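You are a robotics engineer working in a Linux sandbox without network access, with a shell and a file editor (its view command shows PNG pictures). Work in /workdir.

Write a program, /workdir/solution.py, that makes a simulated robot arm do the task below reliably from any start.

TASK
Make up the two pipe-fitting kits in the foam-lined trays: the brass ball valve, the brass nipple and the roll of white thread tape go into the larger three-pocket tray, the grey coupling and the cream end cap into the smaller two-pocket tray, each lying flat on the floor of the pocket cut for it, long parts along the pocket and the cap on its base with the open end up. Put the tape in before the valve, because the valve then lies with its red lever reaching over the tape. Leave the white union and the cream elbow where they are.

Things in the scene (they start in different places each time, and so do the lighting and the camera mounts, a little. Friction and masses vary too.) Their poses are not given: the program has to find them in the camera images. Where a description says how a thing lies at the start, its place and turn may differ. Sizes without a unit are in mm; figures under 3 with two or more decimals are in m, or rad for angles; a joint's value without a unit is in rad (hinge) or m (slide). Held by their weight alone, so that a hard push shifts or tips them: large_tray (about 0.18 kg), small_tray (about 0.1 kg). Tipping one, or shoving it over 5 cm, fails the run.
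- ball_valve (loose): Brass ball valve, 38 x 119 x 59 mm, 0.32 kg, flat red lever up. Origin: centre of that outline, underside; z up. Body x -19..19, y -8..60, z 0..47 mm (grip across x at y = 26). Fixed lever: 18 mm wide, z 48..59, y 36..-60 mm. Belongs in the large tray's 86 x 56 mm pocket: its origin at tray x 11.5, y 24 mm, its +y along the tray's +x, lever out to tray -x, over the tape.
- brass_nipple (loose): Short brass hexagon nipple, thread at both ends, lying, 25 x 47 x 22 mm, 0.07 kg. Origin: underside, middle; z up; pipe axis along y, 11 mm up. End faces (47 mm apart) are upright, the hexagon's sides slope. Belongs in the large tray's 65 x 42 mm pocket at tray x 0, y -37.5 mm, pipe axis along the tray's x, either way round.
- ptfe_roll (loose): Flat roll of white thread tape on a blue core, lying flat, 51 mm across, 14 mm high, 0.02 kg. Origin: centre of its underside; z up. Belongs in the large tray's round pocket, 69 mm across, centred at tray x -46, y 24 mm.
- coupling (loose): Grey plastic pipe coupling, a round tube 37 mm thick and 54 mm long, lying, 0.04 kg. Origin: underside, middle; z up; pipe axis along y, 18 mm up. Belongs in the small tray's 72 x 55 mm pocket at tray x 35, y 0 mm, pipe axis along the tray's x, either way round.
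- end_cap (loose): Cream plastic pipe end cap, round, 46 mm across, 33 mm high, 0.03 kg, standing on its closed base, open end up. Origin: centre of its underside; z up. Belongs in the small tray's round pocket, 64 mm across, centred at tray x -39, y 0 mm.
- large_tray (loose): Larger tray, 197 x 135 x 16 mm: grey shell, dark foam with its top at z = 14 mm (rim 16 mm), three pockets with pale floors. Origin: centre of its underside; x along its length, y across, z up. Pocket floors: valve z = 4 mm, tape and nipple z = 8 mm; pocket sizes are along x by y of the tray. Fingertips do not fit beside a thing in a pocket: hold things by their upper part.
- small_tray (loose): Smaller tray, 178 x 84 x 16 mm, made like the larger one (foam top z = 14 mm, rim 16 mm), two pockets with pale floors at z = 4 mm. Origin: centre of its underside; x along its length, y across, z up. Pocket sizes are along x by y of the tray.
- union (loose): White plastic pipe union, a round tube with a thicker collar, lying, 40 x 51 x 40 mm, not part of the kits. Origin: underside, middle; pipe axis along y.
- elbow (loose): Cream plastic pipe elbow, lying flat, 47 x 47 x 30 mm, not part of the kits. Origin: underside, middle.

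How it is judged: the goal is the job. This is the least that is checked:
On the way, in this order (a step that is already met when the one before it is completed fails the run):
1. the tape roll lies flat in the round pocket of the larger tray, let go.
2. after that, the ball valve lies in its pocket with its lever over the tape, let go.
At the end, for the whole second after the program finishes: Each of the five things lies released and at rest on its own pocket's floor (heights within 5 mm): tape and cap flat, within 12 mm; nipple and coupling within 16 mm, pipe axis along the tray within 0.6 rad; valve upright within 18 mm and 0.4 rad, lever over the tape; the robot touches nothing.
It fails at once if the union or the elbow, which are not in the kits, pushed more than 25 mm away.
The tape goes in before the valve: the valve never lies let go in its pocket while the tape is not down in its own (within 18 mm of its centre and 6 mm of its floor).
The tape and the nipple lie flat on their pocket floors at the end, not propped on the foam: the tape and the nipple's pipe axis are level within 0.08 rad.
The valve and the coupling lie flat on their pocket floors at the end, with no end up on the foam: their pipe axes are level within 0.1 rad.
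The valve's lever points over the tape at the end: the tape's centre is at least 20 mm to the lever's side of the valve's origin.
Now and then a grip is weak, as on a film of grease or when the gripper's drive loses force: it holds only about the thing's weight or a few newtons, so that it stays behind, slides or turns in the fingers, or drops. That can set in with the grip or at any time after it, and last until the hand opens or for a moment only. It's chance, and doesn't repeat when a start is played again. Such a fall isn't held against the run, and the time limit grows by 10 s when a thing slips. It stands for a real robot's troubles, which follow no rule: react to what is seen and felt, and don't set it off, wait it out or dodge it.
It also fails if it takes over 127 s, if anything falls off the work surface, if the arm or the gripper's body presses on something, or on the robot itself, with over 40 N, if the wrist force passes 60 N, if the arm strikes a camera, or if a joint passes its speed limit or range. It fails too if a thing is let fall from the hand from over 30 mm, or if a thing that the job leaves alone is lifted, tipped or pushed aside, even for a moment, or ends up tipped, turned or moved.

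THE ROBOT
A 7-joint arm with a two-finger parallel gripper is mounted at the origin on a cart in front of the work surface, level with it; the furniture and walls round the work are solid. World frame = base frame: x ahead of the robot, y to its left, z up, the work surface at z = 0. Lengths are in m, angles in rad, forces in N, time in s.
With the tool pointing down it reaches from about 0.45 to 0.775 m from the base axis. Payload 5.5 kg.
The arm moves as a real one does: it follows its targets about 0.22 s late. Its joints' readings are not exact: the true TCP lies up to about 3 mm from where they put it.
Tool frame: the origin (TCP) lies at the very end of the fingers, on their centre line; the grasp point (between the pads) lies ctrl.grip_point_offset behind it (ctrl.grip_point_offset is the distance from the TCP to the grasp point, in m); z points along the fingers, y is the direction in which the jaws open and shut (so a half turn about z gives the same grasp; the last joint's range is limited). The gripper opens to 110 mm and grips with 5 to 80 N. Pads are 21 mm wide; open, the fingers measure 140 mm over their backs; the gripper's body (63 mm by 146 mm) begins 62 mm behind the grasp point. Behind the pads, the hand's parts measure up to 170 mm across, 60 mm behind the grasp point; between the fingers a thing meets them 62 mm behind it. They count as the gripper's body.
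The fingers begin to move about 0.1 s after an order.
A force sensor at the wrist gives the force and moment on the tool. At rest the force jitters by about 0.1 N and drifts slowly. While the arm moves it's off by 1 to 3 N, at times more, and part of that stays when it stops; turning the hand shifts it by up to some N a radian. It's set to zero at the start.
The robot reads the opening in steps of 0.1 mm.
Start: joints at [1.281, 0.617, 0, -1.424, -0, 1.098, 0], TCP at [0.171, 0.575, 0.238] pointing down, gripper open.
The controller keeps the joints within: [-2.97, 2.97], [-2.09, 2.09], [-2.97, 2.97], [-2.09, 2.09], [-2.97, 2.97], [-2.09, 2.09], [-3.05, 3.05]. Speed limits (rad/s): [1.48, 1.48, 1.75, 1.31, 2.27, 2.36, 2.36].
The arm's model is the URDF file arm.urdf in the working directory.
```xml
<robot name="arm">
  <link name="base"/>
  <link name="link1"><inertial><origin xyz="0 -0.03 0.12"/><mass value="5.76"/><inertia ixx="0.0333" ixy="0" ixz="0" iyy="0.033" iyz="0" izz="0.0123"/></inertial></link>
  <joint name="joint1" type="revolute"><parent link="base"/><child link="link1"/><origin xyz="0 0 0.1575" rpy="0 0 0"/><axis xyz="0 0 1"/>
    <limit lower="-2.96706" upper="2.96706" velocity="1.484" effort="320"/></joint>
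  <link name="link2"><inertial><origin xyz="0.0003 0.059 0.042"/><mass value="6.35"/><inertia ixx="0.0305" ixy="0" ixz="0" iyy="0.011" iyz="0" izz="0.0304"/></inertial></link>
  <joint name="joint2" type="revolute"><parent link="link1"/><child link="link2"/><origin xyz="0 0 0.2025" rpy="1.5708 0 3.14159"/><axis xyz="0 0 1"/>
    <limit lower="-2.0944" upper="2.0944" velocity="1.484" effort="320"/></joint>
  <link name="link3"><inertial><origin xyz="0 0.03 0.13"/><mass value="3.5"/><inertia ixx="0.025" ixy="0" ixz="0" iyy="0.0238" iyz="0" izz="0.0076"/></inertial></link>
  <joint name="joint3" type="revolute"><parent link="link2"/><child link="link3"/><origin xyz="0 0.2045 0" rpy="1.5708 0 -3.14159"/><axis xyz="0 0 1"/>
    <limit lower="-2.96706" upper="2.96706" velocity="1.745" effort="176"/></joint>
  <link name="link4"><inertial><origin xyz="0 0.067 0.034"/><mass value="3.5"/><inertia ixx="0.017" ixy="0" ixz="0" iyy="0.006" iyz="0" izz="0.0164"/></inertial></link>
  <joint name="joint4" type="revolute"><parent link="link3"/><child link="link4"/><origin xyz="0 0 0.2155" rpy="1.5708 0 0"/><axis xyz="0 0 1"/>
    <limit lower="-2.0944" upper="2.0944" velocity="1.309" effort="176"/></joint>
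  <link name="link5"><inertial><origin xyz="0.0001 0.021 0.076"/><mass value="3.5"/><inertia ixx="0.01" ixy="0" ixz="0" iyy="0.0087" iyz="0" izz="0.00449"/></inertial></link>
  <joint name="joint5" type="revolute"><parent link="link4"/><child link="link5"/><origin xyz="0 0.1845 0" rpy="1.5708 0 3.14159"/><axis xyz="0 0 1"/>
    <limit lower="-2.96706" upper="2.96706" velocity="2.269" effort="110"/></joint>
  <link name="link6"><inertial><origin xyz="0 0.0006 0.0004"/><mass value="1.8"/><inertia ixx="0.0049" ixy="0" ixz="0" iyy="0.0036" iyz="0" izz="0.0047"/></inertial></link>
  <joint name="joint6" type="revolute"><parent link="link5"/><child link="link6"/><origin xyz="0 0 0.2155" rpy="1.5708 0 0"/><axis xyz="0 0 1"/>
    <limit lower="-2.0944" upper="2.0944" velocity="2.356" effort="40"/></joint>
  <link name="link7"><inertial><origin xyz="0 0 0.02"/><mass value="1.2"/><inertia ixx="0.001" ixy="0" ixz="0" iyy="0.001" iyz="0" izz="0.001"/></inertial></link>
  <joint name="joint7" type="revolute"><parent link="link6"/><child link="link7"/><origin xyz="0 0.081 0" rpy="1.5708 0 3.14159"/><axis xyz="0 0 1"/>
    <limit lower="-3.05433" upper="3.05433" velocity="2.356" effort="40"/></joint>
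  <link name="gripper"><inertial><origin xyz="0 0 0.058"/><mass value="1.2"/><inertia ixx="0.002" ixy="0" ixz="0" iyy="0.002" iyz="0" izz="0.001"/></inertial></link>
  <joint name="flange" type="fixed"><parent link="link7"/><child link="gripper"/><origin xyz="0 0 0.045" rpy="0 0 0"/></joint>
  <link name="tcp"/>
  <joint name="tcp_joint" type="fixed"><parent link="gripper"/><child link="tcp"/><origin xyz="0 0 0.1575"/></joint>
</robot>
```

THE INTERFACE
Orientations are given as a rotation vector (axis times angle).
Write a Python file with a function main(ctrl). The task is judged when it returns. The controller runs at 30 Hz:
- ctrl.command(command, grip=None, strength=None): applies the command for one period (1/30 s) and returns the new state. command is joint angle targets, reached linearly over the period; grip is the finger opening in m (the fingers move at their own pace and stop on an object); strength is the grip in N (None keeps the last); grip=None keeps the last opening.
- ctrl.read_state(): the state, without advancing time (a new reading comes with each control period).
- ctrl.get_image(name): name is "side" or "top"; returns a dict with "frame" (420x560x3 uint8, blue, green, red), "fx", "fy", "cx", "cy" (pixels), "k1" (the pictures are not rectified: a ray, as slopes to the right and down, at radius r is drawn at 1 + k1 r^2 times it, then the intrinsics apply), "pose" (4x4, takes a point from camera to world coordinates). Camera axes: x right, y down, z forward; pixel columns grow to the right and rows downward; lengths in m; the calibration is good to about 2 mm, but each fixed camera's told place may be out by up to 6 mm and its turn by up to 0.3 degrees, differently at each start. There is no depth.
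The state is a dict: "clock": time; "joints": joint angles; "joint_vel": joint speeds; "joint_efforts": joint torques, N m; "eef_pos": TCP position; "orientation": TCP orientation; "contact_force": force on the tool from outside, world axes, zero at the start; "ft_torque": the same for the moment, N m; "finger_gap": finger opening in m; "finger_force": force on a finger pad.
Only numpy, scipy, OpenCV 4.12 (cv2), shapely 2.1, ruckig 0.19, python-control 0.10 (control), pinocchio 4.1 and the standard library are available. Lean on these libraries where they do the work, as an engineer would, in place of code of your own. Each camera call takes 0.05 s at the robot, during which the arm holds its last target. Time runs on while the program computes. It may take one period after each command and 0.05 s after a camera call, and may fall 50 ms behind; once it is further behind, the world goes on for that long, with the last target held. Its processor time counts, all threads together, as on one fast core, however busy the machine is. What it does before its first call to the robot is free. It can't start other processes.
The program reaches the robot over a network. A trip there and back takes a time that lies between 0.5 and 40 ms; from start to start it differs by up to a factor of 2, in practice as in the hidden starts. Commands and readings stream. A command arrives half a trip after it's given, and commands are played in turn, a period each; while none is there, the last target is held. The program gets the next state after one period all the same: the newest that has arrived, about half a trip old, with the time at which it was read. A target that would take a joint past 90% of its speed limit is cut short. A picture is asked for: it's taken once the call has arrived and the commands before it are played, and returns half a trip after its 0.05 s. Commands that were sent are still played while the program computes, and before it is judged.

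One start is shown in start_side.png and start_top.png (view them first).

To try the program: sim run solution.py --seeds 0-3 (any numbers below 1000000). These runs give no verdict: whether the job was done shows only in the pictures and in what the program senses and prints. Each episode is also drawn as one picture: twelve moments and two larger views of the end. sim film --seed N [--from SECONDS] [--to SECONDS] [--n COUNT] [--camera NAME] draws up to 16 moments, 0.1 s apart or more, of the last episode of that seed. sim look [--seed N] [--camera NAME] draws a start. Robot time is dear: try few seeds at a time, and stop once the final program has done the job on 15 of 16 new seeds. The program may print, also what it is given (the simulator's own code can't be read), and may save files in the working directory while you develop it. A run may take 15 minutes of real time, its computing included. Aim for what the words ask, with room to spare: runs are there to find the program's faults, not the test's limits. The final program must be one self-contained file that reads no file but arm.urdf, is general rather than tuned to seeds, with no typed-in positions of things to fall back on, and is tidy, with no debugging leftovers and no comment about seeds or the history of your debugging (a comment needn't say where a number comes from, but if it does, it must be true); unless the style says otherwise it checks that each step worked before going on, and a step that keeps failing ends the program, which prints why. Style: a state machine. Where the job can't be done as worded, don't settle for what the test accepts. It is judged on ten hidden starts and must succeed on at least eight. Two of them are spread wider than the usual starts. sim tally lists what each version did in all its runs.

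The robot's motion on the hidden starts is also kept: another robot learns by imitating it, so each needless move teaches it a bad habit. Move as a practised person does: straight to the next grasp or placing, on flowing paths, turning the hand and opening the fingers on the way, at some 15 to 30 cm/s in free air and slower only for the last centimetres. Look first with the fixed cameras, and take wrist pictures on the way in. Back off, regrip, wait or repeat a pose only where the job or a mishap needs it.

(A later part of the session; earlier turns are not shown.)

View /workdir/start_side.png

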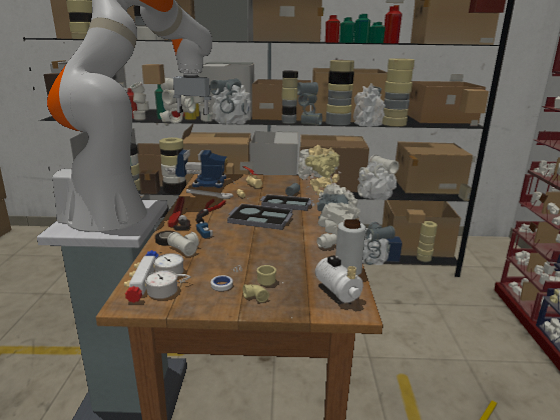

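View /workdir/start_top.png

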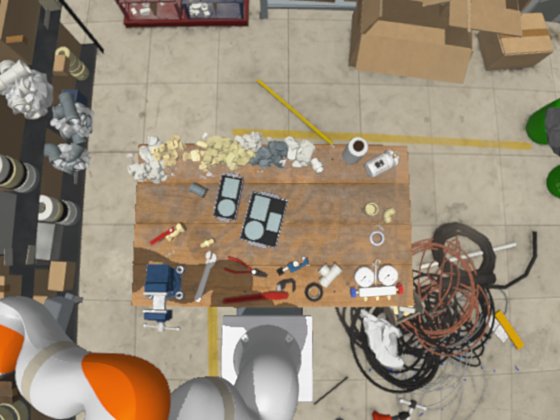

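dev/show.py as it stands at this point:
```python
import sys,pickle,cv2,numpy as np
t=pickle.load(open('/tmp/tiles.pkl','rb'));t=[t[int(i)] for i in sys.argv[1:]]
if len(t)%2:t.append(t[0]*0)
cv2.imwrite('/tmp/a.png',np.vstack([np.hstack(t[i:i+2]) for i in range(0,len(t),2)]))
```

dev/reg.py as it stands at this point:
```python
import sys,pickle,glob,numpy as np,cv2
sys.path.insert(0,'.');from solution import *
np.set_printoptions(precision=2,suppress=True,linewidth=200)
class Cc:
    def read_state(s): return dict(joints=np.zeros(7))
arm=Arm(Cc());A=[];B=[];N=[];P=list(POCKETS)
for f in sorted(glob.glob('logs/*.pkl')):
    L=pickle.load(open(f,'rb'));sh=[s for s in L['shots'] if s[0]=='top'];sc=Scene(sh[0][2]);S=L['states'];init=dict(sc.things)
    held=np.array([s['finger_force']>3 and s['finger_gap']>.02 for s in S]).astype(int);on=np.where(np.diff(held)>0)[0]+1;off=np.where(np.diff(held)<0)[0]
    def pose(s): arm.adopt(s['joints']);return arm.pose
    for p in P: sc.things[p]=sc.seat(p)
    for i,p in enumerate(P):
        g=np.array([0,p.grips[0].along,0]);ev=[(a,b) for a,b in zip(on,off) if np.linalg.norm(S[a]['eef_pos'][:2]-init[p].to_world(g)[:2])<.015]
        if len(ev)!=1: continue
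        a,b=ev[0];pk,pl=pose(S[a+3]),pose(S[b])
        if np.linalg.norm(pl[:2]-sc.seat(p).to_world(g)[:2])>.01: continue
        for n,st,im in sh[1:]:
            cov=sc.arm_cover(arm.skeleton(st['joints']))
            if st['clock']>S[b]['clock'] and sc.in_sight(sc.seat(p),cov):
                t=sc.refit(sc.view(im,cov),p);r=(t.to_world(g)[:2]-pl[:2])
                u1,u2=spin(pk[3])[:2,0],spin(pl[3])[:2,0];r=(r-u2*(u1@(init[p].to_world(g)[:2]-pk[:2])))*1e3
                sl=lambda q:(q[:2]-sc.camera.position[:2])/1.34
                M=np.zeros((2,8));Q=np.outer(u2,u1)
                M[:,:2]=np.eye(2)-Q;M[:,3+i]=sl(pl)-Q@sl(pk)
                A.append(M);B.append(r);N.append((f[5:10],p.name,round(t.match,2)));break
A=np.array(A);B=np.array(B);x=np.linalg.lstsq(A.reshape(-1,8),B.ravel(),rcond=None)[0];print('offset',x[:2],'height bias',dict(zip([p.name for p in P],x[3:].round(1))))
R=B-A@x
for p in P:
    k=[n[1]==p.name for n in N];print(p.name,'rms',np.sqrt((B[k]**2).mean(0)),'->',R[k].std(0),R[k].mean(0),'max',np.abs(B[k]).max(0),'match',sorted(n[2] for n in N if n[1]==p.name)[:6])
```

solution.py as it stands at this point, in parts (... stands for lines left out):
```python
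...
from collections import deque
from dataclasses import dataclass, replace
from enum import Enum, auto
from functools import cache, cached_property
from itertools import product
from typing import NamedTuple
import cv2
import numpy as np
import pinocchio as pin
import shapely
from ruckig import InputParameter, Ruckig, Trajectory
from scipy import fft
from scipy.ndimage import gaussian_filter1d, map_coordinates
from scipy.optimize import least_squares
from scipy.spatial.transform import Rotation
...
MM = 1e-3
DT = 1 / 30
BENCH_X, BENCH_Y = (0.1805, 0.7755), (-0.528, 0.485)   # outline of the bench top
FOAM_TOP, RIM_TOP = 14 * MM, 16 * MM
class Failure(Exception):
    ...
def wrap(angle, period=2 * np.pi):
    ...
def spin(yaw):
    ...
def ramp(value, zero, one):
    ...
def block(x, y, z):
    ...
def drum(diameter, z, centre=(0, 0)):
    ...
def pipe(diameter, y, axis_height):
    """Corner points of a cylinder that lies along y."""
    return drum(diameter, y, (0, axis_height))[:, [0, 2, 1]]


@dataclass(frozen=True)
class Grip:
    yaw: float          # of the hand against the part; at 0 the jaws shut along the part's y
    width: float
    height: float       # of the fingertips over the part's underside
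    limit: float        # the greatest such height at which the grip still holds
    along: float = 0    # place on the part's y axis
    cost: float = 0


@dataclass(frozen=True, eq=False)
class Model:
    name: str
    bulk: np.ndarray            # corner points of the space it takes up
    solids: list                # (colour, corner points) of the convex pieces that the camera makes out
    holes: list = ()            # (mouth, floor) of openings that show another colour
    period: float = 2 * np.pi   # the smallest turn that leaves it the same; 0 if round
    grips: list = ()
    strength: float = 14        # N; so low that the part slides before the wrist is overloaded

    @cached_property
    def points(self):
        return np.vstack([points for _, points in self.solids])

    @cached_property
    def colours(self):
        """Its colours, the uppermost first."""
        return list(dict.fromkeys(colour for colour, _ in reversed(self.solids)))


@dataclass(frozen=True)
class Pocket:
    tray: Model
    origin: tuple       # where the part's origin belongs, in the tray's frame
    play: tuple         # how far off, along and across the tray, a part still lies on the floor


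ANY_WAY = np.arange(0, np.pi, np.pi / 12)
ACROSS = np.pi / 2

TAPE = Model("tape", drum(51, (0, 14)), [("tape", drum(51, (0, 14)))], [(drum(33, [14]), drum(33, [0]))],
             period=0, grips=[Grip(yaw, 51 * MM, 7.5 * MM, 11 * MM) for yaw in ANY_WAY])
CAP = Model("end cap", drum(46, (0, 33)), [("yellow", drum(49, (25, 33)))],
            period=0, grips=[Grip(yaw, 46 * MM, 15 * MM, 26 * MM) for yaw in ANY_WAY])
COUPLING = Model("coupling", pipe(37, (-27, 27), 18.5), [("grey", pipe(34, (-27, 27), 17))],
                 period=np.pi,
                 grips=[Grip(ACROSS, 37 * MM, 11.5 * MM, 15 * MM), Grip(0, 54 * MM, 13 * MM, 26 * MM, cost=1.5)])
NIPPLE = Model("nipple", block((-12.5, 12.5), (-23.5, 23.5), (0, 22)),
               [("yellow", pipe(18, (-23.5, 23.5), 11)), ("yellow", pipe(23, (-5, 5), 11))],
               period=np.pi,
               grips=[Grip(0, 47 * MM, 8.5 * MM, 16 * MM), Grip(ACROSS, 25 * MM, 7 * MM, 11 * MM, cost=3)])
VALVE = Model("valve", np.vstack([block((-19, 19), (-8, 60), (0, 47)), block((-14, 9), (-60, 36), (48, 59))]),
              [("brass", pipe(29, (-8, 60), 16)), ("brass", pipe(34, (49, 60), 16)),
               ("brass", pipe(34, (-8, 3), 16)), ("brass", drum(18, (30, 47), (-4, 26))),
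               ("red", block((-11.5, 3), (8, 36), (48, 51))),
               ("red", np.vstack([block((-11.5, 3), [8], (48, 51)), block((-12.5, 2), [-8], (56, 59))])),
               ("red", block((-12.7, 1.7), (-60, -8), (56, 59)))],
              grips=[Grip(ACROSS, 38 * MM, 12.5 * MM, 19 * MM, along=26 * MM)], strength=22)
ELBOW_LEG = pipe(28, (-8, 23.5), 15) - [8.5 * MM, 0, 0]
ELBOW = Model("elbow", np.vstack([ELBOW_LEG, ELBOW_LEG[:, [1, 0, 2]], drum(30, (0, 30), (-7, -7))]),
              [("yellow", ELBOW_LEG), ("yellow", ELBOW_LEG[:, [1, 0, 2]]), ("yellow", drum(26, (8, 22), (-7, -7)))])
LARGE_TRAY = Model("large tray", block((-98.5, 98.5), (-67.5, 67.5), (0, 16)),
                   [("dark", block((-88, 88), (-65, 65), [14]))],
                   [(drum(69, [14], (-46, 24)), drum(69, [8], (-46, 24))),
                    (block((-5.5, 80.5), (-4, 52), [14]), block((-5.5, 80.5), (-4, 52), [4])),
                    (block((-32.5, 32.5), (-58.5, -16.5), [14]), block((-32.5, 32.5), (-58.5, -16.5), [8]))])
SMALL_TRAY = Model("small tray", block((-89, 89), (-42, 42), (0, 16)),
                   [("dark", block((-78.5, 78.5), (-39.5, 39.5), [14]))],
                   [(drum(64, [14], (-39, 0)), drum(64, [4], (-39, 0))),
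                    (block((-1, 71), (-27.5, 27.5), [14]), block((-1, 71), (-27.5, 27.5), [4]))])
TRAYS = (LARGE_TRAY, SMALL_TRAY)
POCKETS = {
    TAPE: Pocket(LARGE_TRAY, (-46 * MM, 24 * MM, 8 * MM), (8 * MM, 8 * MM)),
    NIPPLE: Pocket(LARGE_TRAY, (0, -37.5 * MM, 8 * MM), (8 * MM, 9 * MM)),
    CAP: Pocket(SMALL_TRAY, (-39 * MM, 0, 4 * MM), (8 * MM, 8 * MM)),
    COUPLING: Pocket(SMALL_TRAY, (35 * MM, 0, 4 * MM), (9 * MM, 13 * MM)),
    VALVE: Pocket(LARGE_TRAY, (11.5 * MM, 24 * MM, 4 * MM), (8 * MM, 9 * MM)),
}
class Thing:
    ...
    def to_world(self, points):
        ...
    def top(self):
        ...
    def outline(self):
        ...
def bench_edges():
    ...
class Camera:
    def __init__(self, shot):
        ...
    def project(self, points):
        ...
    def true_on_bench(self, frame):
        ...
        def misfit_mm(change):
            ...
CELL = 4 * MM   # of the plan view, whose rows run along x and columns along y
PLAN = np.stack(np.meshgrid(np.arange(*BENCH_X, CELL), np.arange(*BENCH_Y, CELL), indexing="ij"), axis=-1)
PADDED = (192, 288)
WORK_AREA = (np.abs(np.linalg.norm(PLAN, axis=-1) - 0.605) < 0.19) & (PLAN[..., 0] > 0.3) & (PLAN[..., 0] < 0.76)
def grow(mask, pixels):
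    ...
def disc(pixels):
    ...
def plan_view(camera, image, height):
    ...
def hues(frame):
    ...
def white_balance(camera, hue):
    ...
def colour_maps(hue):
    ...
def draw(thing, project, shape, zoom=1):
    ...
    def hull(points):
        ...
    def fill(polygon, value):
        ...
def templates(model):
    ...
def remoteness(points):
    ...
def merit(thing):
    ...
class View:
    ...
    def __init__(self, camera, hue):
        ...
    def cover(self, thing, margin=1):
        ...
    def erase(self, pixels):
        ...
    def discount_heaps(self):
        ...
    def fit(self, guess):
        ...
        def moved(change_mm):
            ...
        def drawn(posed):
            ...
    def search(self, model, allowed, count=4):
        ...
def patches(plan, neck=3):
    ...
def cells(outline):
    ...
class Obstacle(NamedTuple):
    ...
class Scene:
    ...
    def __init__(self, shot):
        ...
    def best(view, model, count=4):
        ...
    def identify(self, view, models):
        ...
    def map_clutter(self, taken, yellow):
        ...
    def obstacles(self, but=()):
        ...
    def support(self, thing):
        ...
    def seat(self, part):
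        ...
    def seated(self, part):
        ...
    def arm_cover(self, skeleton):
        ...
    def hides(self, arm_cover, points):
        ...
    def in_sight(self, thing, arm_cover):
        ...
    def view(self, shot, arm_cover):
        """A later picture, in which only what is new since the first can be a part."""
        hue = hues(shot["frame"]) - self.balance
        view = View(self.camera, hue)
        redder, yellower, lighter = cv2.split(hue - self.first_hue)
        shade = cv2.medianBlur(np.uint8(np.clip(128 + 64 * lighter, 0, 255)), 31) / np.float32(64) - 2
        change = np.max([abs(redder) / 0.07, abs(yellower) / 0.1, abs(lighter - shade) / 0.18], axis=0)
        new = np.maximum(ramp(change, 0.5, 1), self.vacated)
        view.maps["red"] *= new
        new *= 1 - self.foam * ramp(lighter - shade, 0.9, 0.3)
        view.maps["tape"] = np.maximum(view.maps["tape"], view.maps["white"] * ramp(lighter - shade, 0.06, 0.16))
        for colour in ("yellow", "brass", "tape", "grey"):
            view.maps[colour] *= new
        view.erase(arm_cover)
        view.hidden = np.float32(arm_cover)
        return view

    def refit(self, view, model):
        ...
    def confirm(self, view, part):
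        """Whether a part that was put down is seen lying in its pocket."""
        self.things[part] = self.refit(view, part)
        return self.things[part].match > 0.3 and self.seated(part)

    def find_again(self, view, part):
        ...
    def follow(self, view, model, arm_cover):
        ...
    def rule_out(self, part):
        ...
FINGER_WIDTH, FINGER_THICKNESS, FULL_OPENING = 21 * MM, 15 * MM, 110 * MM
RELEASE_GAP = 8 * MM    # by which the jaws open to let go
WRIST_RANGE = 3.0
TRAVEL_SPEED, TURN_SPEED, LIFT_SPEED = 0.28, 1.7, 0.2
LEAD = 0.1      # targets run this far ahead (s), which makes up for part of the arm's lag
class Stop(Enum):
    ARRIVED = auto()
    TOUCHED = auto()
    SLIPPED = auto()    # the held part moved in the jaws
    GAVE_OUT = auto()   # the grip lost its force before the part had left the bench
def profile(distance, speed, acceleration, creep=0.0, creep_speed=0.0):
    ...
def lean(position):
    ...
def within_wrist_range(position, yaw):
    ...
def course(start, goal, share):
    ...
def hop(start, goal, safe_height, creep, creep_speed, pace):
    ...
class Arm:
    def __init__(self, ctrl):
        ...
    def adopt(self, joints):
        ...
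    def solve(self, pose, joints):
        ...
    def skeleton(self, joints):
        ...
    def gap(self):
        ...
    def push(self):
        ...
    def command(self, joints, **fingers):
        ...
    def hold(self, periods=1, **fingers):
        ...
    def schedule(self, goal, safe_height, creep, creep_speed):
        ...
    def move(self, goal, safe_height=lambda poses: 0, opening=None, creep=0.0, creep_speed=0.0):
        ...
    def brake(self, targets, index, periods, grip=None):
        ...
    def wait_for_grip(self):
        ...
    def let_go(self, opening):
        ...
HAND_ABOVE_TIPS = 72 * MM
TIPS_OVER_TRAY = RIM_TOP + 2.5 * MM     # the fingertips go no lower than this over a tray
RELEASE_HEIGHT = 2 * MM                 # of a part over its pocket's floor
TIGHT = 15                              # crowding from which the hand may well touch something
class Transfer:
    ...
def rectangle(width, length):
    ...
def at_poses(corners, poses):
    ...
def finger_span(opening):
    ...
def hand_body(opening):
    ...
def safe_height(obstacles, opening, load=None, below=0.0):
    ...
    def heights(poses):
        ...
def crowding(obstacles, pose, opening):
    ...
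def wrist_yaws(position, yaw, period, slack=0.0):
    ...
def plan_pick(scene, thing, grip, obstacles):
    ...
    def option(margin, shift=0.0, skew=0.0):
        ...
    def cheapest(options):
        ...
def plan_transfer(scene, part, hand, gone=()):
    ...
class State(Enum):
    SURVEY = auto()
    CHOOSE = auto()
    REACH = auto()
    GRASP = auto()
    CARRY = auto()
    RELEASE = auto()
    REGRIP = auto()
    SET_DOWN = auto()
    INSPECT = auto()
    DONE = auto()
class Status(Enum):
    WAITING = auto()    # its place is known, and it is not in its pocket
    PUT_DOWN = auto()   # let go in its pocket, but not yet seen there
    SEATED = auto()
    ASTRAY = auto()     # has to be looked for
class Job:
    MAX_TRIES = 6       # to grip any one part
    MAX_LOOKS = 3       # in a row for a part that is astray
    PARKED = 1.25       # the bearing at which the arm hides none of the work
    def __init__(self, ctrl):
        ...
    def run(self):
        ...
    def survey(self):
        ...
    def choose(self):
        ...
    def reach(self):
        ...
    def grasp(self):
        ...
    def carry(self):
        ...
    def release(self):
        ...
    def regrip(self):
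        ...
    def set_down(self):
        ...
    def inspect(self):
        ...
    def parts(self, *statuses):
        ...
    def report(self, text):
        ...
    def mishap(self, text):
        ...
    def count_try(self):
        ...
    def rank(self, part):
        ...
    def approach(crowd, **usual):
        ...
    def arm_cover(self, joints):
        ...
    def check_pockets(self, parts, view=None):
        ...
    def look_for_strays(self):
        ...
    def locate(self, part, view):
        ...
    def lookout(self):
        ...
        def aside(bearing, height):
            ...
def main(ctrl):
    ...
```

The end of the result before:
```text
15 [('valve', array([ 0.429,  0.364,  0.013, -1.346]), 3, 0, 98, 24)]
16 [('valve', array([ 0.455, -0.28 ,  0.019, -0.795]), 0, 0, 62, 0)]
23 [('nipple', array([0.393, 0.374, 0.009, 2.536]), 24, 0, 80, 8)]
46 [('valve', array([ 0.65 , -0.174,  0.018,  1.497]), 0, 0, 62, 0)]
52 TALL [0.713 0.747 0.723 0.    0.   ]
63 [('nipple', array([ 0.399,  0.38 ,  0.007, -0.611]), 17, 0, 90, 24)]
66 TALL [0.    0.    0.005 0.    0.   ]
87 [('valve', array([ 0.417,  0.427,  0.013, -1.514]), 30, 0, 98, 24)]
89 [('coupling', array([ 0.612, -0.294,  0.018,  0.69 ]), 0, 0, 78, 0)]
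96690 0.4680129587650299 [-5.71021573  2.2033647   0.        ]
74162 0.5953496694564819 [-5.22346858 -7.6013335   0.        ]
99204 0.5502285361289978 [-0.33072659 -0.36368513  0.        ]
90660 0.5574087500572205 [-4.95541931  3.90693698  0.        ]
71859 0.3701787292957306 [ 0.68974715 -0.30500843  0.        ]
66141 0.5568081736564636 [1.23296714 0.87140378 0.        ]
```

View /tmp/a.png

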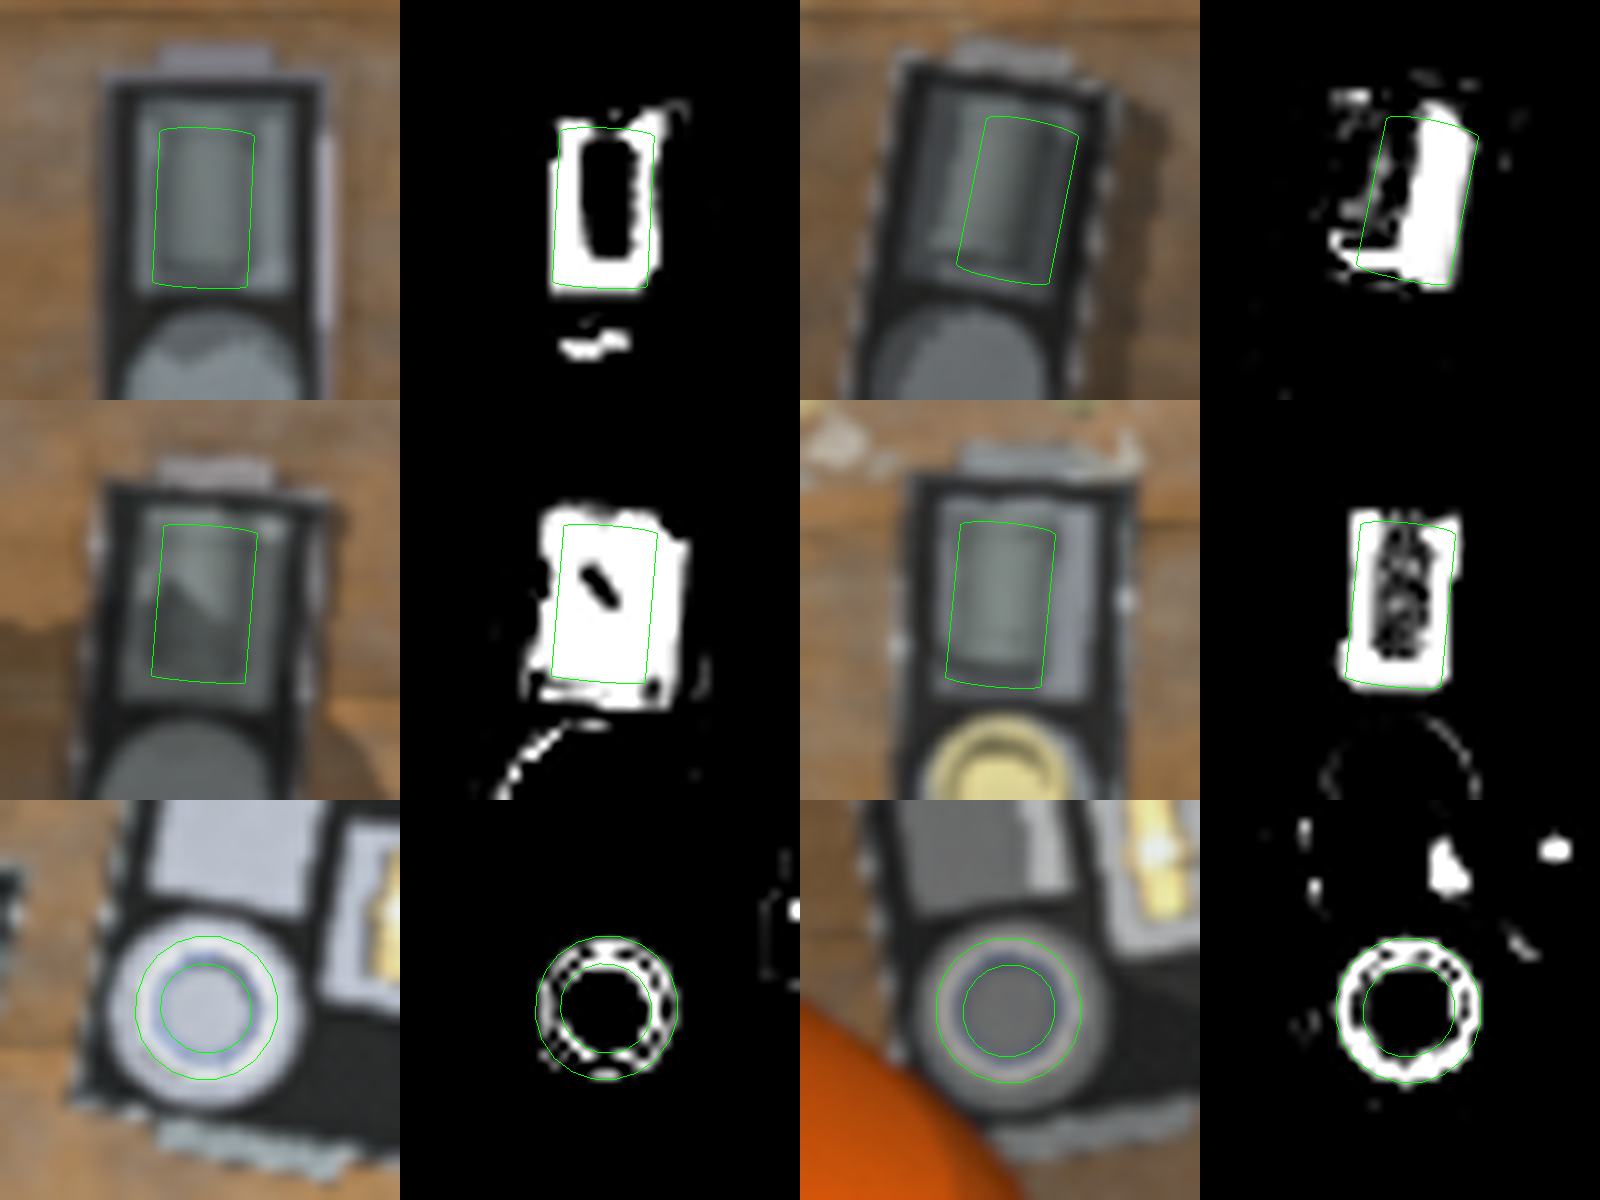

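```bash
cd /workdir; python3 - <<'E'
s=open('solution.py').read()
def rep(a,b):
    global s
    assert s.count(a)==1,a
    s=s.replace(a,b)
def between(a,b,new):
    global s
    i=s.index(a);j=s.index(b,i);s=s[:i]+new+s[j:]
between('''        view.maps["red"] *= new''','        view.erase(arm_cover)','''        whiter = view.maps["white"] * ramp(lighter - shade, 0.05, 0.13)
        solid = 1 - self.foam * ramp(lighter - shade, 0.9, 0.3)     # colours bleed over the dark foam
        view.maps["red"] *= new
        view.maps["tape"] = np.maximum(view.maps["tape"] * new, whiter) * solid
        view.maps["grey"] *= cv2.morphologyEx(new, cv2.MORPH_CLOSE, disc(7)) * solid
        for colour in ("yellow", "brass"):
            view.maps[colour] *= new * solid
''')
rep("(9 * MM, 13 * MM)","(10 * MM, 13 * MM)")
rep(".match > 0.3 and self.seated",".match > 0.25 and self.seated")
open('solution.py','w').write(s)
E
sed -i 's/dict(joints=np.zeros(7))/dict(joints=np.zeros(7),contact_force=0)/' dev/reg.py; python3 dev/reg.py; python3 dev/show.py 52 87
cat > dev/drop2.py <<'E'

# drops the valve, cap and coupling at travel speed from 28 mm, once each
import random
_J=[None];_done=set();_left=[0];_cmd=_Ctrl.command;_init=Job.__init__;_sh=safe_height;_at={}
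def init(s,c): _init(s,c);_J[0]=s;random.seed(int(s.arm.state['joint_vel'][0]*1e7))
Job.__init__=init
def safe_height(o,op,load=None,below=0.):
    f=_sh(o,op,load,below)
    if load is None or _J[0].transfer.part in _done: return f
    g=_sh([x for x in o if x.top<.1],op,load,below)
    return lambda P:np.maximum(g(P)-.0105,0)
def command(s,q,grip=None,strength=None):
    j=_J[0]
    if _left[0]:
        _left[0]-=1;grip=j.transfer.width+.012 if _left[0] else 0.
    elif j and j.arm.held_gap and j.transfer.part not in _done:
        p=j.transfer;e=j.arm.state['eef_pos'];d=np.linalg.norm(e[:2]-p.pick[:2])/np.linalg.norm(p.place[:2]-p.pick[:2])
        if .75>d>_at.setdefault(p.part,random.uniform(.15,.55)) and e[2]-p.pick[2]<.0285:
            _done.add(p.part);_left[0]=6;print('   DROP',p.part.name,e)
    return _cmd(s,q,grip=grip,strength=strength)
_Ctrl.command=command
E
cat solution.py dev/trace.py dev/drop2.py > dev/run2.py; for s in 6 9 13; do sim run dev/run2.py --seeds $s | grep -v -e printed -e "check.*True" -e '^1 run'; done
```

View /tmp/a.png

```text
offset [-0.45  0.54] height bias {'tape': np.float64(4.5), 'nipple': np.float64(2.5), 'end cap': np.float64(5.6), 'coupling': np.float64(-1.6), 'valve': np.float64(2.0)}
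tape rms [1.02 1.3 ] -> [1.04 0.94] [0.23 0.07] max [2.26 2.55] match [0.45, 0.47, 0.48, 0.51, 0.54, 0.54]
nipple rms [0.97 0.84] -> [0.84 0.78] [ 0.73 -0.1 ] max [1.98 1.65] match [0.64, 0.66, 0.67, 0.68, 0.71, 0.71]
end cap rms [1.31 2.13] -> [1.38 1.5 ] [-0.11  0.29] max [2.53 4.79] match [0.81, 0.83, 0.84, 0.84, 0.86, 0.86]
coupling rms [2.75 2.01] -> [1.86 2.03] [-1.49 -0.24] max [5.43 5.79] match [0.54, 0.58, 0.64, 0.66, 0.68, 0.68]
valve rms [1.46 0.46] -> [1.32 0.45] [ 0.07 -0.59] max [3.82 0.8 ] match [0.56, 0.61, 0.63, 0.64, 0.64, 0.65]
seed 6: ran (59.23 s, 0.95 s of it while the program computed)
  peaks (forces smoothed over 0.04 s; joint_speed as a share of its limit): {'wrist_N': 33.86, 'joint_speed': 0.74}
      3.3 tape m0.69 [0.524 0.286 0.007 1.571] [0.493 0.134 0.019 1.571] open 75 gap 49.6 cost 0.8
      7.4 nipple m0.69 [ 0.602 -0.121  0.009  2.463] [0.535 0.07  0.019 1.513] open 71 gap 46.9 cost 1.7
       DROP nipple [ 0.577 -0.047  0.036]
       move Stop.SLIPPED 8.725 [0.538 0.063 0.029 1.549] goal [0.535 0.07  0.019 1.513] gap 0.0024200000000000003
       check nipple False m0.00 [0.1 0.5] turn 0.01
     11.5 s: the nipple is not seen lying in its pocket
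     11.8 coupling m0.83 [0.417 0.407 0.013 0.376] [ 0.503 -0.045  0.019  1.485] open 78 gap 54.3 cost 3.5
       move Stop.GAVE_OUT 12.1083 [0.417 0.407 0.019 0.377] goal [ 0.503 -0.045  0.019  1.485] gap 0.061270000000000005
     12.1 s: the grip on the coupling is weak: gripping again
     12.8 coupling m0.83 [0.417 0.407 0.013 0.376] [ 0.503 -0.045  0.019  1.485] open 78 gap 54.3 cost 3.5
       found ('nipple', array([0.549, 0.024, 0.   ]), np.float64(1.01), 0.7)
     23.5 s: the nipple is not in the jaws as expected (opening 16 mm)
       found ('nipple', array([0.55 , 0.024, 0.   ]), np.float64(1.05), 0.7)
     31.7 s: the nipple is not in the jaws as expected (opening 17 mm)
       found ('nipple', array([0.55 , 0.025, 0.   ]), np.float64(1.05), 0.7)
     39.8 s: the nipple is not in the jaws as expected (opening 16 mm)
       found ('nipple', array([0.55 , 0.025, 0.   ]), np.float64(1.08), 0.7)
     48.0 s: the nipple is not in the jaws as expected (opening 17 mm)
       found ('nipple', array([0.551, 0.025, 0.   ]), np.float64(1.06), 0.69)
     56.2 s: the nipple is not in the jaws as expected (opening 16 mm)
       found ('nipple', array([0.551, 0.026, 0.   ]), np.float64(1.08), 0.68)
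     57.8 s: stopped: the nipple is not in its pocket after 6 tries
    log 75050
seed 6 drawn, picture: /workdir/pics/film_35_6.png
seed 9: ran (28.38 s, 0.32 s of it while the program computed)
  peaks (forces smoothed over 0.04 s; joint_speed as a share of its limit): {'wrist_N': 5.65, 'joint_speed': 0.66}
      4.0 nipple m0.79 [0.624 0.156 0.009 1.631] [ 0.522 -0.16   0.019  1.707] open 71 gap 46.9 cost 0.9
      8.4 tape m0.70 [ 0.466 -0.359  0.007  1.833] [ 0.468 -0.106  0.019  1.833] open 75 gap 49.8 cost 0.7
     12.9 coupling m0.84 [ 0.608 -0.315  0.011  0.386] [0.588 0.038 0.018 0.207] open 51 gap 36.4 cost 5.1
     18.0 end cap m0.85 [ 0.469 -0.256  0.015 -0.785] [ 0.516  0.023  0.021 -0.262] open 70 gap 45.4 cost 1.5
     22.8 valve m0.78 [ 0.535  0.304  0.013 -0.523] [ 0.551 -0.094  0.019  0.136] open 62 gap 36.7 cost 1.8
     27.0 s: both kits are made up
    log 64871
seed 9 drawn, picture: /workdir/pics/film_36_9.png
seed 13: ran (37.17 s, 0.43 s of it while the program computed)
  peaks (forces smoothed over 0.04 s; joint_speed as a share of its limit): {'wrist_N': 5.22, 'joint_speed': 0.75}
      3.0 nipple m0.80 [0.395 0.373 0.009 0.087] [ 0.556 -0.108  0.019  1.447] open 71 gap 46.9 cost 2.3
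       DROP nipple [0.482 0.116 0.036]
       move Stop.SLIPPED 5.0917 [ 0.526 -0.021  0.036  1.201] goal [ 0.556 -0.108  0.019  1.447] gap 0.00143
      5.1 s: the nipple slipped in the jaws
       found ('nipple', array([0.495, 0.045, 0.   ]), np.float64(1.09), 0.83)
      9.4 nipple m0.83 [0.495 0.045 0.009 1.088] [ 0.556 -0.108  0.019  1.447] open 71 gap 46.9 cost 1.5
     13.1 tape m0.70 [ 0.544 -0.203  0.007  1.571] [ 0.518 -0.041  0.019  1.571] open 75 gap 49.7 cost 0.7
     18.1 coupling m0.68 [0.539 0.448 0.011 1.332] [0.632 0.177 0.018 2.893] open 61 gap 36.2 cost 1.8
     23.4 end cap m0.88 [ 0.661 -0.22   0.015  2.618] [0.56  0.195 0.021 2.618] open 70 gap 45.2 cost 0.7
     30.4 valve m0.77 [ 0.553 -0.472  0.013 -1.671] [ 0.601 -0.051  0.019 -0.124] open 62 gap 36.9 cost 4.5
       move Stop.GAVE_OUT 30.7083 [ 0.553 -0.472  0.018 -1.67 ] goal [ 0.601 -0.051  0.019 -0.124] gap 0.043230000000000005
     30.7 s: the grip on the valve is weak: gripping again
     31.4 valve m0.77 [ 0.553 -0.472  0.013 -1.671] [ 0.601 -0.051  0.019 -0.124] open 62 gap 36.7 cost 4.5
     35.8 s: both kits are made up
    log 91028
seed 13 drawn, picture: /workdir/pics/film_37_13.png
```

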